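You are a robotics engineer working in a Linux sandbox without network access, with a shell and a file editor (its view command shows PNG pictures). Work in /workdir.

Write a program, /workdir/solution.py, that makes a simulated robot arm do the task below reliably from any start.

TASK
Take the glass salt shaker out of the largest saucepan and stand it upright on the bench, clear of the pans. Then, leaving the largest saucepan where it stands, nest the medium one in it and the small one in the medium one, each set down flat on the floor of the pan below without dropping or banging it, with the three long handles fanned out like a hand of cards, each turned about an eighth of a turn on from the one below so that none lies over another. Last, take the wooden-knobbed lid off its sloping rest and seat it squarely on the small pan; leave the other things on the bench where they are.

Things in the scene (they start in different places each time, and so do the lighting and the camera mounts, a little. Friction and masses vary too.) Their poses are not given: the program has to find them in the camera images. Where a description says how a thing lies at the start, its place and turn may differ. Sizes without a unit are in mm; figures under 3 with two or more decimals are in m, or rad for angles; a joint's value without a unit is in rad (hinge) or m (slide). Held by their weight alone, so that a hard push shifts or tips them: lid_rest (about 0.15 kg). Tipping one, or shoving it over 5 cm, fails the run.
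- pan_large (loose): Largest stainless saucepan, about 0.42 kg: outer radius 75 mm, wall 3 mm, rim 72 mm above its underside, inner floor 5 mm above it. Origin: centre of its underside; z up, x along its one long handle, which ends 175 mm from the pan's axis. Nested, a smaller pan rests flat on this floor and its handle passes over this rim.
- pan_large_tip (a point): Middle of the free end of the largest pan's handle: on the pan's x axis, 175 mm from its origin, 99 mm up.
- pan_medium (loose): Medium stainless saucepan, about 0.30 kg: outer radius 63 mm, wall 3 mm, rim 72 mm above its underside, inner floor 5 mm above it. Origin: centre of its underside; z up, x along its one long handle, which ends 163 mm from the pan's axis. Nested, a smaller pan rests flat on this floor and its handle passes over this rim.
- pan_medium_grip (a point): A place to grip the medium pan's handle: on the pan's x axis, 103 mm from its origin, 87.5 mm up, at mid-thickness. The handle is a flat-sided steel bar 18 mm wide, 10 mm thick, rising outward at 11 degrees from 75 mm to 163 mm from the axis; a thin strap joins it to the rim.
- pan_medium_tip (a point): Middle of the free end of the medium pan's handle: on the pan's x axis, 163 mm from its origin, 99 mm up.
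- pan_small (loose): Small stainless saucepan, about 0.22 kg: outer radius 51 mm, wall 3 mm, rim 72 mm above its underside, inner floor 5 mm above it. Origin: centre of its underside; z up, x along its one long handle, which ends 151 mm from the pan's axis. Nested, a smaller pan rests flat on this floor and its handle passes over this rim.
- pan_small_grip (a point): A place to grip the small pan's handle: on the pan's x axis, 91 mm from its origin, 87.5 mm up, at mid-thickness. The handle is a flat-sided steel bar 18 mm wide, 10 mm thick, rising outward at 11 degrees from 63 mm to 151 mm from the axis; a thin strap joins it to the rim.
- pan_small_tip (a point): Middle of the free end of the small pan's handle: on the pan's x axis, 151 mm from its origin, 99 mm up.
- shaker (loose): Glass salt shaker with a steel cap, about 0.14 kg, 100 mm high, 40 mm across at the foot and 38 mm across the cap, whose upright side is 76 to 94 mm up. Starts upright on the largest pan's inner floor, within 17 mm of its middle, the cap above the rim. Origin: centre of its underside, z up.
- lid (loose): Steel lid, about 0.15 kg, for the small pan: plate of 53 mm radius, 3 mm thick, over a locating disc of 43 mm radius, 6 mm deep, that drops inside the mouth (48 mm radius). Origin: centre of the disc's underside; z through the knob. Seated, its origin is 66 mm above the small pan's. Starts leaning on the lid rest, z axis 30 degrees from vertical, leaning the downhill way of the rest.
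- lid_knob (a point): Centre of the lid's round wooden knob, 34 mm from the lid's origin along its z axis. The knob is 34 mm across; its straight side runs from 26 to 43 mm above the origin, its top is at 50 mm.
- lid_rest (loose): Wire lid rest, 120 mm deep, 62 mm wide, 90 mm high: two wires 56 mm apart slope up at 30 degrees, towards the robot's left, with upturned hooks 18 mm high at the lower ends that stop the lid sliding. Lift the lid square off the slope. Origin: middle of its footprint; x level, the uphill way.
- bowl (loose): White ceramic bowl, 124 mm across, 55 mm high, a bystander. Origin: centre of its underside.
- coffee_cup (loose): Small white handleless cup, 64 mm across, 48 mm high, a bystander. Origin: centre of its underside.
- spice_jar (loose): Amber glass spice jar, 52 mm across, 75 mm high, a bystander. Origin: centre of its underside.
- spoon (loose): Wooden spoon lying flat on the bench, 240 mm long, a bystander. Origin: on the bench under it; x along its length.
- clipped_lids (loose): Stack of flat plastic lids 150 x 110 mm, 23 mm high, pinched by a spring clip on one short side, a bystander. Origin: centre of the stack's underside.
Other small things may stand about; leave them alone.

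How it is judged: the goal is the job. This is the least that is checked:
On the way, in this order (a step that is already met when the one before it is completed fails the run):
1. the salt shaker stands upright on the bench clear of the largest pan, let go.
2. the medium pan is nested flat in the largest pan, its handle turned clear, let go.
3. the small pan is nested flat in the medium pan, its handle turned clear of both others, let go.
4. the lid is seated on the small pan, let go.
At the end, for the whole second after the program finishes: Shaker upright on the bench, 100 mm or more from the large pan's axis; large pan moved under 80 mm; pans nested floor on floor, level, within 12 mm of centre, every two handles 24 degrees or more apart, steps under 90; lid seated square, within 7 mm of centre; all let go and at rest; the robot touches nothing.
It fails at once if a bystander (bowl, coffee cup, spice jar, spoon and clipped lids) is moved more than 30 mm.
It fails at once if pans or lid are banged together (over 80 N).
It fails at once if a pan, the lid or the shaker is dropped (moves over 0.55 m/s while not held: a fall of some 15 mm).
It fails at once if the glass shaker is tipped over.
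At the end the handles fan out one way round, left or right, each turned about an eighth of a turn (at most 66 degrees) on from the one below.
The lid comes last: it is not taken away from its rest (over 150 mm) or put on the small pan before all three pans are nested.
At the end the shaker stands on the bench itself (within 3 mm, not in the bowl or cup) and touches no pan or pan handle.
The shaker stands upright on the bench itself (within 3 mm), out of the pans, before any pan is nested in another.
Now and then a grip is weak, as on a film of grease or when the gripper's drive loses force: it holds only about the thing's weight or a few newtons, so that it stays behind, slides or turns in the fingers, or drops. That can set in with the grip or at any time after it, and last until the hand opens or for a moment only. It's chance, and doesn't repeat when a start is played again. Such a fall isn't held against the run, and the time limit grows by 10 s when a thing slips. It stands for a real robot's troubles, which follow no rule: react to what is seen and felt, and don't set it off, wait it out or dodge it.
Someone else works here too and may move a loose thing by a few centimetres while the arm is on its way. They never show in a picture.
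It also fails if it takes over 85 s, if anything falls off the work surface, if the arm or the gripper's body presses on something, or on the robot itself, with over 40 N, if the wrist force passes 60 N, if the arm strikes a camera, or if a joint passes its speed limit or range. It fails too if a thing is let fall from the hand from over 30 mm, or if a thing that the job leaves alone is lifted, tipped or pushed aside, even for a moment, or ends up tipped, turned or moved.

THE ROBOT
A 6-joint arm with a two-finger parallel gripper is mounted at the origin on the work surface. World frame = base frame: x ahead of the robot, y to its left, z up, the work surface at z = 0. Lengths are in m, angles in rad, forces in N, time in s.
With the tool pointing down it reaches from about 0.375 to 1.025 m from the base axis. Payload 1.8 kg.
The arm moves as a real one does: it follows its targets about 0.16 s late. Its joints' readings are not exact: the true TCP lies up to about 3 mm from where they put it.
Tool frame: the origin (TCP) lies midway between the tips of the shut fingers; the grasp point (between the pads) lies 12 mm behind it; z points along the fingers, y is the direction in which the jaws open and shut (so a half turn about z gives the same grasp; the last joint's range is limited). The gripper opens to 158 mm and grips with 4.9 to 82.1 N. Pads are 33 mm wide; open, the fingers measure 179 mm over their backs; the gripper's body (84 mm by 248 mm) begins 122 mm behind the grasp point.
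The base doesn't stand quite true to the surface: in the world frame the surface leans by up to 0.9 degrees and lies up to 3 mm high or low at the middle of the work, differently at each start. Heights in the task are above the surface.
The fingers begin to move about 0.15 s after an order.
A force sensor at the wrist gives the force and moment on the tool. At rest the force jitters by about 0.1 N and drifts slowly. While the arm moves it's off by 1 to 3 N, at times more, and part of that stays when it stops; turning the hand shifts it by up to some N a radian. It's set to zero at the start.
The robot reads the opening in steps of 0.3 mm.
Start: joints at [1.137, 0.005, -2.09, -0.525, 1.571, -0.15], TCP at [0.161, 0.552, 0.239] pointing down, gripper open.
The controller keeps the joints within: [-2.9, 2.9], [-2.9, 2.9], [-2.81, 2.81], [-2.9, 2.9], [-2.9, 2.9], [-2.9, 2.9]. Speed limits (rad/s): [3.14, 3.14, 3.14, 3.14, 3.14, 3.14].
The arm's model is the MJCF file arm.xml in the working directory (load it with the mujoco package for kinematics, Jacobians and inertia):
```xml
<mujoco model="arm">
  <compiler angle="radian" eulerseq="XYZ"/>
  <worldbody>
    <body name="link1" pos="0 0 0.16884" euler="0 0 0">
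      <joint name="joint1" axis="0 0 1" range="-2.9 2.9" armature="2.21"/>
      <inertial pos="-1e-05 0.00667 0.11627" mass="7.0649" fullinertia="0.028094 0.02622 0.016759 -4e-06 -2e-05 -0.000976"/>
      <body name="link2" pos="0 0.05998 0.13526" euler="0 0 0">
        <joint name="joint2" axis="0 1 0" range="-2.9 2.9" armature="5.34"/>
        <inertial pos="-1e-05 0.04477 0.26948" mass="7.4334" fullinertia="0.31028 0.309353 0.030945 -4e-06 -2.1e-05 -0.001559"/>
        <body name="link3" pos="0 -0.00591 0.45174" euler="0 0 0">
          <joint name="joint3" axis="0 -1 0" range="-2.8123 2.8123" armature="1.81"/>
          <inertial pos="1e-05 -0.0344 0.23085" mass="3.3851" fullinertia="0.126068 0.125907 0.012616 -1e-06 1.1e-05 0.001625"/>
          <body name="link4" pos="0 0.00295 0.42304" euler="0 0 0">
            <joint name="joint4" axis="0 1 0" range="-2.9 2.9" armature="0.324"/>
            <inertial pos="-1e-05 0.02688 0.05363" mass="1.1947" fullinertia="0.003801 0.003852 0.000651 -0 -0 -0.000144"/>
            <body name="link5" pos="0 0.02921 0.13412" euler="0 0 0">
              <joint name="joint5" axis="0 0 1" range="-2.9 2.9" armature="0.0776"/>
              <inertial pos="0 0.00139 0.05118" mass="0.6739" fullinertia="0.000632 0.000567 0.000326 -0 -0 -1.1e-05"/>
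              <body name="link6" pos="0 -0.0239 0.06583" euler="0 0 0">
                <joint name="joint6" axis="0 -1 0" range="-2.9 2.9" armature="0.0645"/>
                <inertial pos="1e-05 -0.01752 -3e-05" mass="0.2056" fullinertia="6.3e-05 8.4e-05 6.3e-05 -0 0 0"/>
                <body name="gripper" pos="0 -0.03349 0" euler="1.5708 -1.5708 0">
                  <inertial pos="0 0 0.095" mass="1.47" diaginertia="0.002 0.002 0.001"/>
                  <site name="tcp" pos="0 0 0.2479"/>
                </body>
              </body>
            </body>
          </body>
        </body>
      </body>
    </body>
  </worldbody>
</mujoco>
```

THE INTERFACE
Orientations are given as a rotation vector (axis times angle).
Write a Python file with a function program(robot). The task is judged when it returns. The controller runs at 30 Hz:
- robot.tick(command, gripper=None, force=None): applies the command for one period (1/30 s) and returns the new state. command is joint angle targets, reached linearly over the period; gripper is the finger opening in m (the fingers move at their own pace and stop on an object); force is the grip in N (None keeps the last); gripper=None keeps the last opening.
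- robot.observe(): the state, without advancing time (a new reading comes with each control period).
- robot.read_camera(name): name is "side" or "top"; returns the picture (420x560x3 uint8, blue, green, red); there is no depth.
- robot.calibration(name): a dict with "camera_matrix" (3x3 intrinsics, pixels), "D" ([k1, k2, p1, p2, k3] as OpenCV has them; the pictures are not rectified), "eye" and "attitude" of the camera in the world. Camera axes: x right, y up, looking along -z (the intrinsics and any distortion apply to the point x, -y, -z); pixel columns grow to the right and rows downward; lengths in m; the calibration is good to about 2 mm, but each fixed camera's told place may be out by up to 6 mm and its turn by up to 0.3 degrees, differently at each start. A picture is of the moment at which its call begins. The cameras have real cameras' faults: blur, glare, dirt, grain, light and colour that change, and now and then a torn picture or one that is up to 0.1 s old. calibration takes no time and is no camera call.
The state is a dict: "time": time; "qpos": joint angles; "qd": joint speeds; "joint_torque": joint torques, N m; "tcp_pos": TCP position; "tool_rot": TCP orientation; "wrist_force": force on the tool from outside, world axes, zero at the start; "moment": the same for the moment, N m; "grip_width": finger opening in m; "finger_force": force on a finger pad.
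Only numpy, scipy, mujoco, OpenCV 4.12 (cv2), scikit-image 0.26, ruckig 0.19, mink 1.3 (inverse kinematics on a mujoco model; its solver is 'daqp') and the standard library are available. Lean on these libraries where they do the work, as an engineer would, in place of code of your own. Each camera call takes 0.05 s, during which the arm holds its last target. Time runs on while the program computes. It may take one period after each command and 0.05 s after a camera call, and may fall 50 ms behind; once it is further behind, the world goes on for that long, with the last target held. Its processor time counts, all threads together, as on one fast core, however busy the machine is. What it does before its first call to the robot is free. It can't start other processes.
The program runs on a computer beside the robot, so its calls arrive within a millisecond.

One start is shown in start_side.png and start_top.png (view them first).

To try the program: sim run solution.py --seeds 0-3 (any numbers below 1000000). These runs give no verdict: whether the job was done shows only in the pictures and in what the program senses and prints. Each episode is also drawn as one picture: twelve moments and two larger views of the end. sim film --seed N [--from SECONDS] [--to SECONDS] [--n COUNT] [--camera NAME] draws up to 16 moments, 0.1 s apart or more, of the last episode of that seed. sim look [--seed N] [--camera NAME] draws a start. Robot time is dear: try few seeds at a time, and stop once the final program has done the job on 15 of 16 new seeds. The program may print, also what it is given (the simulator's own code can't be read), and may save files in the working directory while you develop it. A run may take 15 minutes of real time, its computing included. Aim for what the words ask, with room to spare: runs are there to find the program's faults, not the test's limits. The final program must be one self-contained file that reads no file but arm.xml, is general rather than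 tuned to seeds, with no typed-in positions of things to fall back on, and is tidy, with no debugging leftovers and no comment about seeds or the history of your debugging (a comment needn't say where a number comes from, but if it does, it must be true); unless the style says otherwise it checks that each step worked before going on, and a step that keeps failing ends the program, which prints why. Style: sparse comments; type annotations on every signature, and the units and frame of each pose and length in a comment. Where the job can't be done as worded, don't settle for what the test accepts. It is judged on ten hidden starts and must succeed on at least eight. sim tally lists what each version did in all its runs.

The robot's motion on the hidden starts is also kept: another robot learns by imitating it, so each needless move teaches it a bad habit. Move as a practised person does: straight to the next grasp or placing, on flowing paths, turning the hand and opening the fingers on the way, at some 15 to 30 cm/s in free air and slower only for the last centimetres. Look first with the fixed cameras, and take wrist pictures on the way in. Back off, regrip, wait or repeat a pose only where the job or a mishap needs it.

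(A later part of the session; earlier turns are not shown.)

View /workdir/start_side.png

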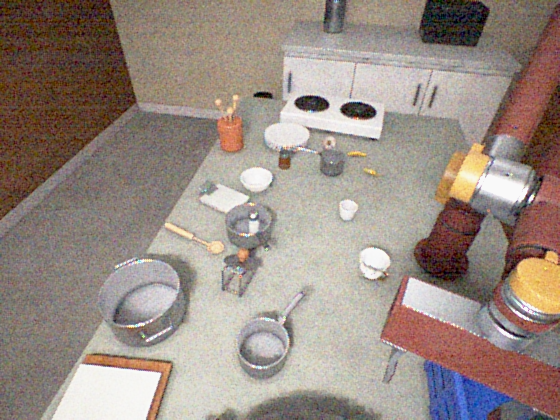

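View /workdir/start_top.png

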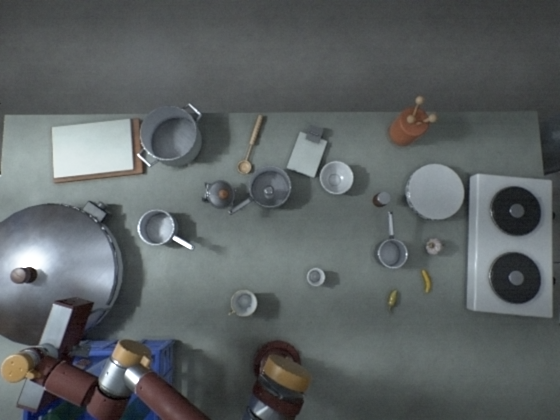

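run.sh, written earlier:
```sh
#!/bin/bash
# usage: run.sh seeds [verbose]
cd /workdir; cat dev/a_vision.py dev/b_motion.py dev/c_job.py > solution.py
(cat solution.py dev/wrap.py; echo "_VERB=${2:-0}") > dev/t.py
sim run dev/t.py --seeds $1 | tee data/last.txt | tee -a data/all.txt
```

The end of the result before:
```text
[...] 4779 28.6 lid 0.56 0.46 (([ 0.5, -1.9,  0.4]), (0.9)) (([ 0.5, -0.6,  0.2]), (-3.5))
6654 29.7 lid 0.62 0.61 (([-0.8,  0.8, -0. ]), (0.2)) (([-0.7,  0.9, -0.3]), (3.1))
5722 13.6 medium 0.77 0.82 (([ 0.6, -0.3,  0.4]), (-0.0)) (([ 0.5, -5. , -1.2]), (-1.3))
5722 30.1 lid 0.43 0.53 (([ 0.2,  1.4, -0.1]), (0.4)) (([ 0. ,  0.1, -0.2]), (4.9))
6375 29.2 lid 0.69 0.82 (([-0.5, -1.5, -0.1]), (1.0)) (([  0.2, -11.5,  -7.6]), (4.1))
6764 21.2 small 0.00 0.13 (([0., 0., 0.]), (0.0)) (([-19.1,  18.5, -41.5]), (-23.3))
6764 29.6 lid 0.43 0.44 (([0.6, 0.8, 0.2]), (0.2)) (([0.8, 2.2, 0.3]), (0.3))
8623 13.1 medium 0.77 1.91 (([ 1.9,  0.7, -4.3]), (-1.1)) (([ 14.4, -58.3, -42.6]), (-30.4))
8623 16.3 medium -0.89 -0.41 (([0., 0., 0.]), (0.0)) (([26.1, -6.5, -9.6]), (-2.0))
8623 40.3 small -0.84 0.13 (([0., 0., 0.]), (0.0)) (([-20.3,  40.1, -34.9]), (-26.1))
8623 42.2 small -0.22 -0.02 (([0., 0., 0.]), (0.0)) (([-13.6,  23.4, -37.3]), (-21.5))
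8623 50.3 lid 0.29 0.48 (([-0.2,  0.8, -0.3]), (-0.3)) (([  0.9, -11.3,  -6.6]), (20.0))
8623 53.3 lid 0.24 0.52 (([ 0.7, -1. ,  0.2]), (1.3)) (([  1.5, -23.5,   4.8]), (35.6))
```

```bash
cd /workdir && wc -l dev/a_vision.py dev/b_motion.py dev/c_job.py && cat dev/a_vision.py
```

```bash
cd /workdir && cat dev/b_motion.py; cat dev/run.sh; cat dev/wrap.py
```

```bash
cd /workdir && cat dev/c_job.py
```

```text
  804 dev/a_vision.py
  132 dev/b_motion.py
  511 dev/c_job.py
 1447 total
"""Take the shaker out of the large pan, nest the pans with their handles fanned, seat the lid.

Lengths are in m, angles in rad, forces in N, times in s. A Pose is a 4x4 matrix, in the world
frame unless a comment says otherwise. A thing's own frame is the one the task gives it.
"""
import copy
from collections import Counter, deque
from dataclasses import dataclass
from functools import cache
from itertools import product
from typing import Any, Callable, Iterable

import cv2
import mink
import mujoco
import numpy as np
import ruckig
from scipy.spatial import KDTree
from scipy.spatial.transform import Rotation

cv2.setNumThreads(1)

Array = np.ndarray
Pose = np.ndarray

CAMERAS = ("top", "side")
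PAN_RADIUS = {"large": 0.075, "medium": 0.063, "small": 0.051}  # m, outer
THINGS = (*PAN_RADIUS, "shaker", "lid")
RIM, FLOOR, LID_SEAT = 0.072, 0.005, 0.066  # m above a pan's underside
LID_LEAN = np.radians(30)  # rad from vertical, on the rest
LID_ON_REST = np.array([-0.008, 0.0, 0.055])  # m, rest frame; fitted to camera pictures
PAD_DEPTH = 0.012  # m from the TCP back to the grasp point
BELOW = {"shaker": "bench", "medium": "large", "small": "medium", "lid": "small"}  # in the job's order
GRIP_WIDTH = {"shaker": 0.038, "medium": 0.018, "small": 0.018, "lid": 0.034}  # m
GRIP_FORCE = {"shaker": 20.0, "medium": 75.0, "small": 70.0, "lid": 25.0}  # N
HANDLE_MOMENT = {"medium": 0.27, "small": 0.17}  # N m about the jaws' axis while a pan is held level
LIGHT_GRIP = 10.0  # N: carries a pan but lets it turn
MOST_TILT = np.radians(33)  # of the hand, to level a thing that has turned in it
FAN_STEP = np.radians(45)
CLUTTER_HEIGHT = 0.08  # m, world: just above the tallest bystander
NEAREST_REACH = 0.385  # m from the base axis
PERIOD = 1 / 30  # s
UP = np.array([0.0, 0.0, 1.0])
NO_TURN = np.zeros(1)
TOOL_DOWN = np.diag([1.0, -1.0, -1.0, 1.0])


class Failure(Exception):
    """The job cannot go on."""


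class Mishap(Exception):
    """A step went wrong and may be tried again. It concerns the thing being moved unless one is named."""

    def __init__(self, reason: str, thing: str | None = None) -> None:
        super().__init__(reason)
        self.thing = thing


class WeakGrip(Mishap):
    """The fingers lost their force before the thing had left its place."""


# ---------------------------------------------------------------- geometry

def pose_of(position: Iterable[float] = (0, 0, 0), rotvec: Iterable[float] = (0, 0, 0)) -> Pose:
    pose = np.eye(4)
    pose[:3, :3] = cv2.Rodrigues(np.array(rotvec, float))[0]
    pose[:3, 3] = position
    return pose


REST_IN_LID = np.linalg.inv(pose_of(LID_ON_REST, (0, -LID_LEAN, 0)))  # the rest's pose in the lid's frame


def apply(pose: Pose, points: Array) -> Array:
    """Points (m) in the frame of a pose, or of each of a stack of poses, to the world."""
    return points @ np.swapaxes(pose[..., :3, :3], -1, -2) + pose[..., None, :3, 3]


def yaw_of(pose: Pose) -> float:
    return float(np.arctan2(pose[1, 0], pose[0, 0]))


def wrap(angle: float) -> float:
    return (angle + np.pi) % (2 * np.pi) - np.pi


def heading(angle: Array | float) -> Array:
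    return np.stack([np.cos(angle), np.sin(angle), 0 * angle], -1)


def circle(radius: float, height: float, count: int = 16) -> Array:
    """Points (m) round the z axis."""
    return radius * heading(np.arange(count) * 2 * np.pi / count) + height * UP


def box(low: Iterable[float], high: Iterable[float]) -> Array:
    return np.stack(np.meshgrid(*zip(low, high)), -1).reshape(-1, 3)


def disc_grid(radius: float, step: float) -> Array:
    """Grid points (n x 2) within a radius of the origin, the origin first."""
    ticks = np.arange(-int(radius / step), int(radius / step) + 1) * step
    grid = np.stack(np.meshgrid(ticks, ticks), -1).reshape(-1, 2)
    norms = np.linalg.norm(grid, axis=1)
    return grid[np.argsort(norms)][np.sort(norms) <= radius]


def variants(pose: Pose, shifts: Array, turns: Array) -> Array:
    """The pose slid by each world xy shift (m) and spun about the vertical by each turn (rad)."""
    spun = np.tile(pose, (len(turns), 1, 1))
    spun[:, :3, :3] = Rotation.from_rotvec(np.outer(turns, UP)).as_matrix() @ pose[:3, :3]
    poses = np.repeat(spun[None], len(shifts), 0)
    poses[:, :, :2, 3] += shifts[:, None]
    return poses.reshape(-1, 4, 4)


def handle_point(pan: str, out: Array | float) -> Array:
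    """Middle of the handle (m, pan frame) at `out` m beyond the pan's wall."""
    return np.stack([PAN_RADIUS[pan] + out, 0 * out, 0.0875 + 0.194 * (out - 0.040)], -1)


def grip_point(name: str) -> Array:
    """Where the grasp point goes (m, thing's frame)."""
    if name in PAN_RADIUS:
        return handle_point(name, 0.040)
    return UP * {"shaker": 0.085, "lid": 0.034}[name]


@cache
def hulls(name: str) -> list[Array]:
    """Convex pieces (m, thing's frame) that enclose a thing."""
    if name == "shaker":
        return [np.vstack([circle(0.021, 0), circle(0.021, 0.100)])]
    if name == "lid":
        return [np.vstack([circle(0.054, 0), circle(0.054, 0.009), circle(0.017, 0.050)])]
    radius = PAN_RADIUS[name] + 0.002
    bar = handle_point(name, np.array([0.0, 0.100]))[:, None] + box((0, -0.01, -0.006), (0, 0.01, 0.006))
    return [np.vstack([circle(radius, 0), circle(radius, RIM)]), bar.reshape(-1, 3)]


# ---------------------------------------------------------------- what the things look like

@dataclass
class Contour:
    """Points (m, thing's frame) at which a picture should show an edge along the tangents."""
    points: Array
    tangents: Array
    weight: float = 1.0
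    spread: float = 0.0  # m: the edge lies this far to the side, as the outline of a round body does
    line: float = 0.0  # +1 if it may show as a bright line, -1 as a dark one
    bright_inside: bool = False
    wooden: bool = False  # an edge in colour, not in brightness
    near_side: bool = False  # only the part that faces the camera shows
    exact: bool = True  # sharp enough to measure with, not only to recognise by


def ring(radius: float, height: float, count: int, **look: Any) -> Contour:
    return Contour(circle(radius, height, count), np.cross(UP, circle(1, 0, count)), **look)


def rods(ends: Iterable[tuple[Array, Array]], count: int, **look: Any) -> Contour:
    ends = np.array(ends, float)
    points = np.vstack([np.linspace(a, b, count) for a, b in ends])
    along = ends[:, 1] - ends[:, 0]
    along /= np.linalg.norm(along, axis=1, keepdims=True)
    return Contour(points, np.repeat(along, count, 0), **look)


def tube(start: Array, end: Array, radius: float, count: int, **look: Any) -> Contour:
    return rods([(start, end), (end, start)], count, spread=radius, **look)


def ball(centre: Array, radius: float, **look: Any) -> Contour:
    tangents = np.vstack([circle(1, 0, 12), circle(0.5, 0.87, 4), circle(0.5, -0.87, 4)])
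    return Contour(np.tile(centre, (len(tangents), 1)), tangents, spread=radius, **look)


@cache
def contours(part: str, name: str, camera: str) -> list[Contour]:
    """The edges of one part of a thing, as one camera sees it."""
    if part == "rim":
        return [ring(PAN_RADIUS[name] - 0.0015, RIM, 48, weight=2.0, line=1)]
    if part == "handle":
        return [tube(handle_point(name, 0.014), handle_point(name, 0.096), 0.0088, 12, line=-1)]
    if part == "wall" and camera == "side":
        radius = PAN_RADIUS[name]
        return [tube(0.015 * UP, 0.055 * UP, radius, 5, weight=0.4, exact=False),
                ring(radius - 0.001, 0.003, 32, weight=0.8, near_side=True, exact=False)]
    if part == "cap" and camera == "top":
        return [ball(0.098 * UP, 0.0135, bright_inside=True), ball(0.092 * UP, 0.0185, line=-1, weight=0.5)]
    if part == "cap":
        return [ring(0.018, 0.085, 20, line=-1, near_side=True), ball(0.090 * UP, 0.017, line=-1),
                tube(0.025 * UP, 0.055 * UP, 0.0165, 7, bright_inside=True)]
    if part == "plate" and camera == "top":
        return [ring(0.053, 0.0075, 48, weight=1.5)]
    if part == "plate":
        return [ring(0.052, 0.0075, 32, line=-1, exact=False), ring(0.053, 0.0075, 32, weight=0.5, exact=False)]
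    if part == "bead":
        return [ring(0.0515, 0.0075, 48, weight=2.0, line=1)]
    if part == "knob":
        return [ball(0.035 * UP, 0.017, bright_inside=True, wooden=True)]
    if part == "rest":
        wires = [((0.06, y, 0.01), (0.06, y, 0.08)) for y in (-0.028, 0.028)] if camera == "side" else []
        wires += [((0.0, y, 0.002), (0.055, y, 0.002)) for y in (-0.028, 0.028)]
        return [rods(apply(REST_IN_LID, np.array(wires)), 7, line=-1, weight=1.0 if camera == "side" else 0.3)]
    return []


# ---------------------------------------------------------------- pictures

class Lens:
    def __init__(self, calibration: dict) -> None:
        self.matrix = np.array(calibration["camera_matrix"])
        self.maps = cv2.initUndistortRectifyMap(
            self.matrix, np.array(calibration["D"]), None, self.matrix, (560, 420), cv2.CV_32FC1)
        # Camera frame: x right, y down, z ahead.
        self.told = pose_of(calibration["eye"], calibration["attitude"]) @ np.diag([1.0, -1, -1, 1])

    def cropped(self, eye: Pose, points: Array, reach: float) -> "Lens":
        """The same lens, keeping only what lies within `reach` (m) of some world points (m)."""
        pixels, scale = self.project(eye, points)
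        low = np.clip((pixels - reach * scale).min(0), 0, (520, 380)).astype(int)
        high = np.maximum((pixels + reach * scale).max(0), low + 40).astype(int)
        lens = copy.copy(self)
        lens.maps = [table[low[1]:high[1], low[0]:high[0]] for table in self.maps]
        lens.matrix = self.matrix.copy()
        lens.matrix[:2, 2] -= low
        return lens

    def project(self, eye: Pose, points: Array) -> tuple[Array, Array]:
        """Pixels of world points (m), and the pixels per metre at each."""
        local = (points - eye[:3, 3]) @ eye[:3, :3]
        scale = np.diag(self.matrix)[:2] / np.maximum(local[..., 2:], 0.05)
        return local[..., :2] * scale + self.matrix[:2, 2], scale[..., :1]

    def trace(self, eye: Pose, pose: Pose, contour: Contour) -> tuple[Array, Array]:
        """Pixels and outward unit normals of a contour, at a pose or a stack of poses."""
        pixels, scale = self.project(eye, apply(pose, contour.points))
        along = self.project(eye, apply(pose, contour.points + 0.001 * contour.tangents))[0] - pixels
        normals = along[..., ::-1] * (-1, 1) / (np.hypot(along[..., :1], along[..., 1:]) + 1e-9)
        return pixels + normals * scale * contour.spread, normals


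def sample(image: Array, pixels: Array) -> Array:
    flat = pixels.astype(np.float32).reshape(-1, pixels.shape[-2], 2)
    return cv2.remap(image, flat, None, cv2.INTER_LINEAR).reshape(pixels.shape[:-1] + image.shape[2:])


def derivatives(image: Array, orders: Iterable[tuple[int, int]]) -> Array:
    return cv2.merge([cv2.Sobel(image, -1, a, b, scale=(a + b) / 8) for a, b in orders])


class View:
    """A rectified picture and its derivatives, with the arm's convex pieces (m, world) at the time."""

    def __init__(self, camera: str, lens: Lens, pictures: list[Array], arm: list[Array]) -> None:
        self.camera, self.lens, self.arm = camera, lens, arm
        rectified = [cv2.remap(picture, *lens.maps, cv2.INTER_LINEAR) for picture in pictures]
        self.colour = np.mean(rectified, 0, np.float32) + 20
        grey = cv2.GaussianBlur(cv2.log(cv2.cvtColor(self.colour, cv2.COLOR_BGR2GRAY)), (0, 0), 0.6)
        self.slopes = derivatives(grey, [(1, 0), (0, 1), (2, 0), (1, 1), (0, 2)])
        self.grain = float(np.median(np.abs(self.slopes[::4, ::4, 2])))
        self.bustle = cv2.GaussianBlur(np.hypot(self.slopes[..., 0], self.slopes[..., 1]), (0, 0), 2)
        blue, green, red = cv2.split(cv2.GaussianBlur(self.colour, (0, 0), 1.2))
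        self.wood = cv2.log(2 * red / (blue + green))
        self.wood_slopes = derivatives(self.wood, [(1, 0), (0, 1)])

    def energy(self, contour: Contour, pixels: Array, normals: Array) -> Array:
        """How strongly each pixel shows the contour's kind of edge across its normal."""
        d = sample(self.wood_slopes if contour.wooden else self.slopes, pixels)
        a, b = normals[..., 0].astype(np.float32), normals[..., 1].astype(np.float32)
        across, along = d[..., 0] * a + d[..., 1] * b, d[..., 0] * b - d[..., 1] * a
        edge = -across if contour.bright_inside else np.abs(across)
        if contour.line:
            bend = d[..., 2] * a * a + 2 * d[..., 3] * a * b + d[..., 4] * b * b
            edge = np.hypot(edge, np.maximum(-1.5 * contour.line * bend, 0))
        return edge - 0.3 * np.abs(along)

    def strength(self, contour: Contour, pixels: Array, normals: Array) -> Array:
        """How far the energy stands out from its surroundings, in -1..1 so that strong edges cannot outvote faint ones."""
        around = 0.015 if contour.wooden else sample(self.bustle, pixels)
        excess = self.energy(contour, pixels, normals) - (0.5 if contour.bright_inside else 1.0) * around
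        return excess / (np.abs(excess) + 0.01 + 1.5 * self.grain + 0.3 * around)


# ---------------------------------------------------------------- the estimate of the scene

class Scene:
    """Kalman filter over the poses of the cameras, the bench and the things.

    Each pose has six error terms (m, rad) in its own frame. Things seen while they are in the
    hand tie the cameras to the arm, and things set down tie the bench to it.
    """
    NAMES = (*CAMERAS, "bench", *THINGS)

    def __init__(self, lenses: dict[str, Lens]) -> None:
        self.pose: dict[str, Pose] = {}
        self.support: dict[str, str] = {}  # "bench", "rest", "hand" or a pan
        self.cov = np.zeros((6 * len(self.NAMES),) * 2)
        for camera, lens in lenses.items():
            self.put(camera, lens.told, [0.0035] * 3 + [0.0025] * 3)
        self.put("bench", pose_of((0.55, 0, 0)), [0, 0, 0.0025, 0.008, 0.008, 0])

    def adopt(self, trial: "Scene") -> None:
        self.pose, self.support, self.cov = trial.pose, trial.support, trial.cov

    def terms(self, *names: str) -> Array:
        return np.concatenate([6 * self.NAMES.index(name) + np.arange(6) for name in names])

    def put(self, name: str, pose: Pose, sigmas: Iterable[float]) -> None:
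        terms = self.terms(name)
        self.pose[name] = pose
        self.cov[terms] = self.cov[:, terms] = 0
        self.loosen([name], pose, sigmas)

    def loosen(self, names: list[str], frame: Pose, sigmas: Iterable[float]) -> None:
        """Allow for things having moved as one, by these deviations (m, rad) in the given frame."""
        blocks = []
        for name in names:
            local = np.linalg.solve(self.pose[name], frame)
            turn = local[:3, :3]
            blocks += [np.hstack([turn, np.cross(local[:3, 3], turn.T).T]), np.hstack([0 * turn, turn])]
< truncated lines 329-530 >
...]) -> float:
    """Turn a pan to where its handle is seen. Returns the evidence for the handle."""
    poses = variants(scene.pose[name], np.zeros((1, 2)), np.radians(np.arange(0, 360, 1.5)))
    evidence = scene.judge(name, views, poses, ("handle",))[0]
    scene.introduce(name, scene.support[name], poses[evidence.argmax()])
    return float(evidence.max())


def find_pan(scene: Scene, name: str, views: list[View]) -> float:
    """Add a pan on the bench. Returns the evidence for it."""
    trials = []
    for place in rim_candidates(scene, name, views[0]):
        trial = copy.deepcopy(scene)
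        trial.introduce(name, "bench", trial.resting(name, "bench", place, 0.0))
        evidence = sum(trial.measure(name, view, ("rim", "wall")) for view in views)
        # The bowl's rim is like a pan's, but it is white, tapers and has no handle.
        evidence += trial.judge(name, views, trial.pose[name][None], ("wall",))[0][0]
        evidence += 2 * find_handle(trial, name, views) - 4 * max(whiteness(trial, name, views), 0)
        trials.append((evidence, trial))
    evidence, trial = max(trials, key=lambda trial: trial[0])
    scene.adopt(trial)
    return evidence


def best_fit(scene: Scene, name: str, support: str, views: list[View], poses: Array) -> float:
    """Start a thing's estimate from the best of a stack of poses. Returns the evidence for it."""
    scene.introduce(name, support, poses[0])
    scene.introduce(name, support, poses[scene.judge(name, views, poses)[0].argmax()])
    return sum(scene.measure(name, view) for view in views)


def find_lid(scene: Scene, views: list[View]) -> float:
    """Add the lid on its rest. Returns the evidence for it."""
    poses = np.array([scene.resting("lid", "rest", knob + 0.035 * np.sin(LID_LEAN) * heading(yaw), yaw)
                      for knob in knob_candidates(scene, views[0]) for yaw in np.radians(np.arange(0, 181, 6))])
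    scene.introduce("lid", "rest", poses[0])
    rough = poses[scene.judge("lid", views, poses)[0].argmax()]
    return best_fit(scene, "lid", "rest", views,
                    variants(rough, disc_grid(0.006, 0.002), np.radians(np.arange(-15, 16, 3))))


def survey(lenses: dict[str, Lens], views: list[View]) -> Scene:
    """Find every thing in the top and the side view."""
    scene = Scene(lenses)
    for name in PAN_RADIUS:
        if find_pan(scene, name, views) < 1.5:
            raise Mishap(f"cannot see the {name} pan")
        for view in views:
            scene.measure(name, view, ("rim", "wall"))
    if find_lid(scene, views) < 0.4:
        raise Mishap("cannot see the lid")
    for name in PAN_RADIUS:
        find_handle(scene, name, views)
        for view in views:
            scene.measure(name, view)
    middle = scene.resting("shaker", "large", scene.pose["large"][:2, 3], 0.0)
    if best_fit(scene, "shaker", "large", views, variants(middle, disc_grid(0.028, 0.0015), NO_TURN)) < 0.6:
        raise Mishap("cannot see the shaker")
    return scene


def follow(scene: Scene, names: list[str], views: list[View]) -> bool:
    """Catch up with things that move as one, in case they were shifted. False if the last is plainly gone."""
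    def search(shifts: Array, turns: Array) -> tuple[Array, Array, Array]:
        anchor = scene.pose[names[0]]
        moves = variants(anchor, shifts, turns) @ np.linalg.inv(anchor)
        return moves, *np.sum([scene.judge(name, views, moves @ scene.pose[name]) for name in names], 0)

    def shift(move: Pose) -> None:
        for name in names:
            scene.pose[name] = move @ scene.pose[name]

    shifts = disc_grid(0.06, 0.004)
    moves, evidence, in_view = search(shifts, NO_TURN)
    near = np.flatnonzero(np.linalg.norm(shifts, axis=1) < 0.006)
    best, here = evidence.argmax(), near[evidence[near].argmax()]
    expected = evidence[here] + 0.3 * max(in_view[best] - in_view[here], 0)  # for what is hidden here
    least_shift = 0.009 if names[-1] in PAN_RADIUS else 0.013
    if np.linalg.norm(shifts[best]) > least_shift and evidence[best] > max(1.2 * expected, expected + 0.2, 0.3):
        shift(moves[best])
        moves, evidence, _ = search(disc_grid(0.004, 0.002), np.radians(np.arange(-24, 25, 2)))
        shift(moves[evidence.argmax()])
        scene.loosen(names, pose_of(scene.pose[names[0]][:3, 3]), [0.004, 0.004, 0.0003, 0, 0, 0.05])
    evidence = sum(scene.measure(names[-1], view) for view in views)
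    return evidence > 0 or scene.judge(names[-1], views, scene.pose[names[-1]][None])[1][0] < 1.5


def relocate(scene: Scene, name: str, guesses: list[tuple[str, Pose, float]], views: list[View]) -> float:
    """Find a thing again, given (support, rough pose, search radius in m) guesses. Returns the evidence."""
    trials = []
    for support, pose, radius in guesses:
        trial = copy.deepcopy(scene)
        start = trial.resting(name, support, pose[:2, 3], yaw_of(pose))
        trial.introduce(name, support, start)
        poses = variants(start, disc_grid(radius, 0.003), NO_TURN)
        for pan in set(PAN_RADIUS) - {name}:
            inside = gaps(poses[:, :3, 3], trial.pose[pan][None, :3, 3]) < PAN_RADIUS[pan]
            poses = poses[inside if pan == support else ~inside | (support != "bench")]
        if not len(poses):
            continue
        parts = [part for part in trial.parts(name) if part != "handle"]
        trial.introduce(name, support, poses[trial.judge(name, views, poses, parts)[0].argmax()])
        if name in PAN_RADIUS:
            find_handle(trial, name, views)
        turns = np.radians(np.arange(-30, 31, 3)) if support == "rest" else NO_TURN
        poses = variants(trial.pose[name], disc_grid(0.003, 0.0015), turns)
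        trials.append((best_fit(trial, name, support, views, poses), trial))
    evidence, trial = max(trials, key=lambda trial: trial[0], default=(0.0, scene))
    scene.adopt(trial)
    return evidence


def slipped_poses(pose: Pose, hand: Pose, pitches: Array, slides: Array) -> Array:
    """A held thing's pose after each turn (rad) about the jaws' axis, pan downwards, and each world slide (m)."""
    axis = hand[:3, 1] * np.copysign(1, hand[:3, 1] @ pose[:3, 1])
    turns = np.array([pose_of(hand[:3, 3], -pitch * axis) for pitch in pitches])
    return (turns[:, None] @ np.array([pose_of(slide - hand[:3, 3]) @ pose for slide in slides])).reshape(-1, 4, 4)


def refit_in_hand(scene: Scene, name: str, hand: Pose, views: list[View], suspect: bool) -> float:
    """Measure a held thing, which may have slipped in the fingers. Returns the evidence."""
    pose = scene.pose[name]
    if name in PAN_RADIUS:
        pitches = np.r_[-6:20:1.0, 20:82:2.0]
        slides = np.outer(np.r_[-0.009:0.034:0.003], -pose[:3, 0] - 0.194 * pose[:3, 2])
    else:
        pitches = np.r_[-36:37:4.0]
        slides = np.array([x * hand[:3, 0] - z * pose[:3, 2] for x in np.r_[-0.009:0.01:0.003] for z in (0, 0.004, 0.008)])
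    poses = slipped_poses(pose, hand, np.radians(pitches), slides)
    scene.loosen([name], hand, [0.0007] * 3 + [0.003, 0.008, 0.003])
    slipped = copy.deepcopy(scene)
    slipped.pose[name] = poses[scene.judge(name, views, poses)[0].argmax()]
    slipped.loosen([name], hand, [0.0015, 0, 0.001, 0, 0.02, 0])
    steady_evidence, slipped_evidence = (sum(s.measure(name, view) for view in views) for s in (scene, slipped))
    if slipped_evidence > max(steady_evidence, 0.1) + (0.04 if suspect else 0.2):
        scene.adopt(slipped)
        return slipped_evidence
    return steady_evidence


# ---------------------------------------------------------------- choosing places

@cache
def surface(name: str) -> Array:
    """Closely spaced points (m, thing's frame) on the parts of a thing that can be knocked."""
    if name == "shaker":
        return np.vstack([circle(0.02, z, 12) for z in (0.0, 0.07, 0.085, 0.1)])
    if name == "lid":
        face = np.c_[disc_grid(0.048, 0.008), np.full(len(disc_grid(0.048, 0.008)), 0.010)]
        return np.vstack([face, circle(0.053, 0.008, 40), circle(0.017, 0.035, 12), circle(0.013, 0.048, 12)])
    if name == "rest":
        wires = [((-0.06, y, 0.04), (-0.05, y, 0.025)) for y in (-0.03, 0.03)]
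        wires += [((0.02, y, 0.067), (0.06, y, 0.09)) for y in (-0.03, 0.03)] + [((0.06, -0.03, 0.09), (0.06, 0.03, 0.09))]
        return apply(REST_IN_LID, rods(wires, 8).points)
    bar = handle_point(name, np.linspace(0.005, 0.1, 16))[:, None] + box((0, -0.009, -0.005), (0, 0.009, 0.005))
    return np.vstack([circle(PAN_RADIUS[name], RIM, 56), np.unique(bar.reshape(-1, 3), axis=0)])


def outline(scene: Scene, names: Iterable[str]) -> Array:
    """World points (m) on some things, the lid's rest included while the lid is on it."""
    points = []
    for name in names:
        parts = (name, "rest") if scene.support[name] == "rest" else (name,)
        points += [apply(scene.pose[name], surface(part)) for part in parts]
    return np.vstack(points)


def gaps(points: Array, others: Array) -> Array:
    """Level distance (m) from each point to the nearest of the others."""
    return KDTree(others[:, :2]).query(points[..., :2])[0]


def skyline(scene: Scene, start: Array, end: Array, half_width: float) -> float:
    """World height (m) of the highest thing near a straight track between two world points (m)."""
    points = outline(scene, (name for name in THINGS if scene.support[name] != "hand"))
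    near = gaps(points, np.linspace(start, end, 40)) < half_width
    return float(points[near, 2].max(initial=CLUTTER_HEIGHT))


def fanned(scene: Scene, name: str, side: int) -> Pose:
    """A pan's pose in the nest, with the handles fanning to the left (+1) or right (-1)."""
    below = BELOW[name]
    return scene.resting(name, below, scene.pose[below][:2, 3], yaw_of(scene.pose[below]) + side * FAN_STEP)


def fan_plan(scene: Scene, side: int) -> dict[str, Pose]:
    step = pose_of(FLOOR * UP, side * FAN_STEP * UP)
    return {"medium": scene.pose["large"] @ step, "small": scene.pose["large"] @ step @ step}


def fan_outline(scene: Scene, side: int) -> Array:
    """World points (m) on the finished nest."""
    poses = {"large": scene.pose["large"], **fan_plan(scene, side)}
    return np.vstack([apply(pose, surface(name)) for name, pose in poses.items()])


def choose_fan(scene: Scene) -> int:
    """The way round that keeps the handles in reach and clear of other things, with the least turning."""
    def cost(side: int) -> float:
        total = 0.0
        for name, pose in fan_plan(scene, side).items():
            others = [other for other in ("lid", "shaker", "small") if other != name and scene.support[other] != "large"]
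            handle = apply(pose, handle_point(name, np.linspace(0.02, 0.1, 5)))
            gap = gaps(handle, outline(scene, others)).min()
            reach = np.linalg.norm(apply(pose, grip_point(name))[0, :2])
            total += 200 * max(0.055 - gap, 0) + 200 * max(NEAREST_REACH - reach, 0)
            total += 0.3 * abs(wrap(yaw_of(pose) - yaw_of(scene.pose[name])))
        return total
    return min((1, -1), key=cost)


def open_bench(scene: Scene, top: View) -> tuple[Array, Array]:
    """A grid of world points (m) on the bench, and the bare room (m) round each in the top view."""
    step = 0.005
    grid = bench_map(scene, 0.0, step)
    pixels = top.lens.project(scene.pose["top"], grid)[0]
    smooth = cv2.GaussianBlur(cv2.log(top.colour), (0, 0), 1.3)
    edges = np.hypot(cv2.Sobel(smooth, -1, 1, 0, scale=1 / 8), cv2.Sobel(smooth, -1, 0, 1, scale=1 / 8)).max(2)
    bare = np.pad(sample(edges, pixels)[1:-1, 1:-1] < 0.012 + 1.5 * np.median(edges), 1).astype(np.uint8)
    _, labels = cv2.connectedComponents(cv2.erode(bare, np.ones((3, 3))))
    bench = labels == np.bincount(labels[labels > 0]).argmax()
    return grid, step * cv2.distanceTransform(bench.astype(np.uint8), cv2.DIST_L2, 5)


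def shaker_place(scene: Scene, grid: Array, room: Array, side: int) -> Array:
    """A bare world place (m) for the shaker, off the pans' tracks and on the way to the next grasp."""
    reach = np.linalg.norm(grid[..., :2], axis=-1)
    usable = (room > 0.035) & (reach > NEAREST_REACH + 0.02) & (reach < 0.75)
    nest = scene.pose["large"][:3, 3]
    usable &= np.linalg.norm(grid - nest, axis=-1) > 0.15
    if not usable.any():
        raise Failure("no bare place on the bench for the shaker")
    places, room = grid[usable], room[usable]
    gap = gaps(places, np.vstack([outline(scene, ("medium", "small", "lid")), fan_outline(scene, side)]))
    tracks = np.vstack([np.linspace(scene.pose[name][:3, 3], nest, 20) for name in ("medium", "small", "lid")])
    next_grasp = apply(scene.pose["medium"], grip_point("medium"))
    cost = (np.linalg.norm(places - nest, axis=1) + 0.5 * gaps(places, next_grasp)
            + 20 * np.maximum(0.06 - room, 0) + 20 * np.maximum(0.085 - gap, 0)
            + 2 * np.maximum(0.11 - gaps(places, tracks), 0))
    return places[cost.argmin()]


def crowding(obstacles: KDTree, points: Array) -> float:
    """How far (m) a stack of world point sets (m), summed over the stack, comes within 9 mm of the obstacles."""
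    distances = obstacles.query(points, distance_upper_bound=0.009)[0].min(-1)
    return float(np.maximum(0.009 - distances, 0).sum())


def obstacles_to(scene: Scene, name: str) -> KDTree:
    return KDTree(outline(scene, (other for other in THINGS if other != name)))


def finger_points(name: str, play: float) -> Array:
    """Points (m, hand frame) that the fingertips sweep as they close on a thing by `play` m."""
    half = GRIP_WIDTH[name] / 2
    sideways = np.linspace(half, half + play / 2 + 0.011, 4)
    return np.stack(np.meshgrid(np.linspace(-0.0165, 0.0165, 5), np.r_[-sideways, sideways],
                                np.linspace(-0.036, PAD_DEPTH, 7)), -1).reshape(-1, 3)


def way_out(scene: Scene, name: str, clutter: Array) -> list[Array]:
    """World offsets (m) that free a gripped thing from its rest and from under any handle, before it rises."""
    pose, obstacles = scene.pose[name], obstacles_to(scene, name)
    body, leaning = apply(pose, surface(name)), pose[2, 2] < 0.95
    lift = (0.028 if leaning else 0.010) * pose[:3, 2]
    radius = PAN_RADIUS.get(name, 0.053)
    clutter = clutter[gaps(clutter, pose[None, :3, 3]) > radius + 0.015]

    def cost(aside: Array) -> float:
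        track = np.vstack([np.linspace(lift, lift + aside, 5), lift + aside + np.outer(np.arange(0, 0.1, 0.006), UP)])
        swept = np.sum(gaps(clutter, pose[None, :3, 3] + aside) < radius + 0.012)
        return 100 * crowding(obstacles, body + track[:, None]) + 10 * np.linalg.norm(aside) + 0.005 * swept

    if name != "shaker" and cost(np.zeros(3)) > 0.15:
        asides = np.vstack([np.zeros(3), *(circle(reach, 0, 12) for reach in (0.015, 0.03, 0.05))]) @ pose[:3, :3].T
        aside = min(asides, key=cost)
        if aside.any():
            return [lift, aside]
    return [lift] if leaning else []
```

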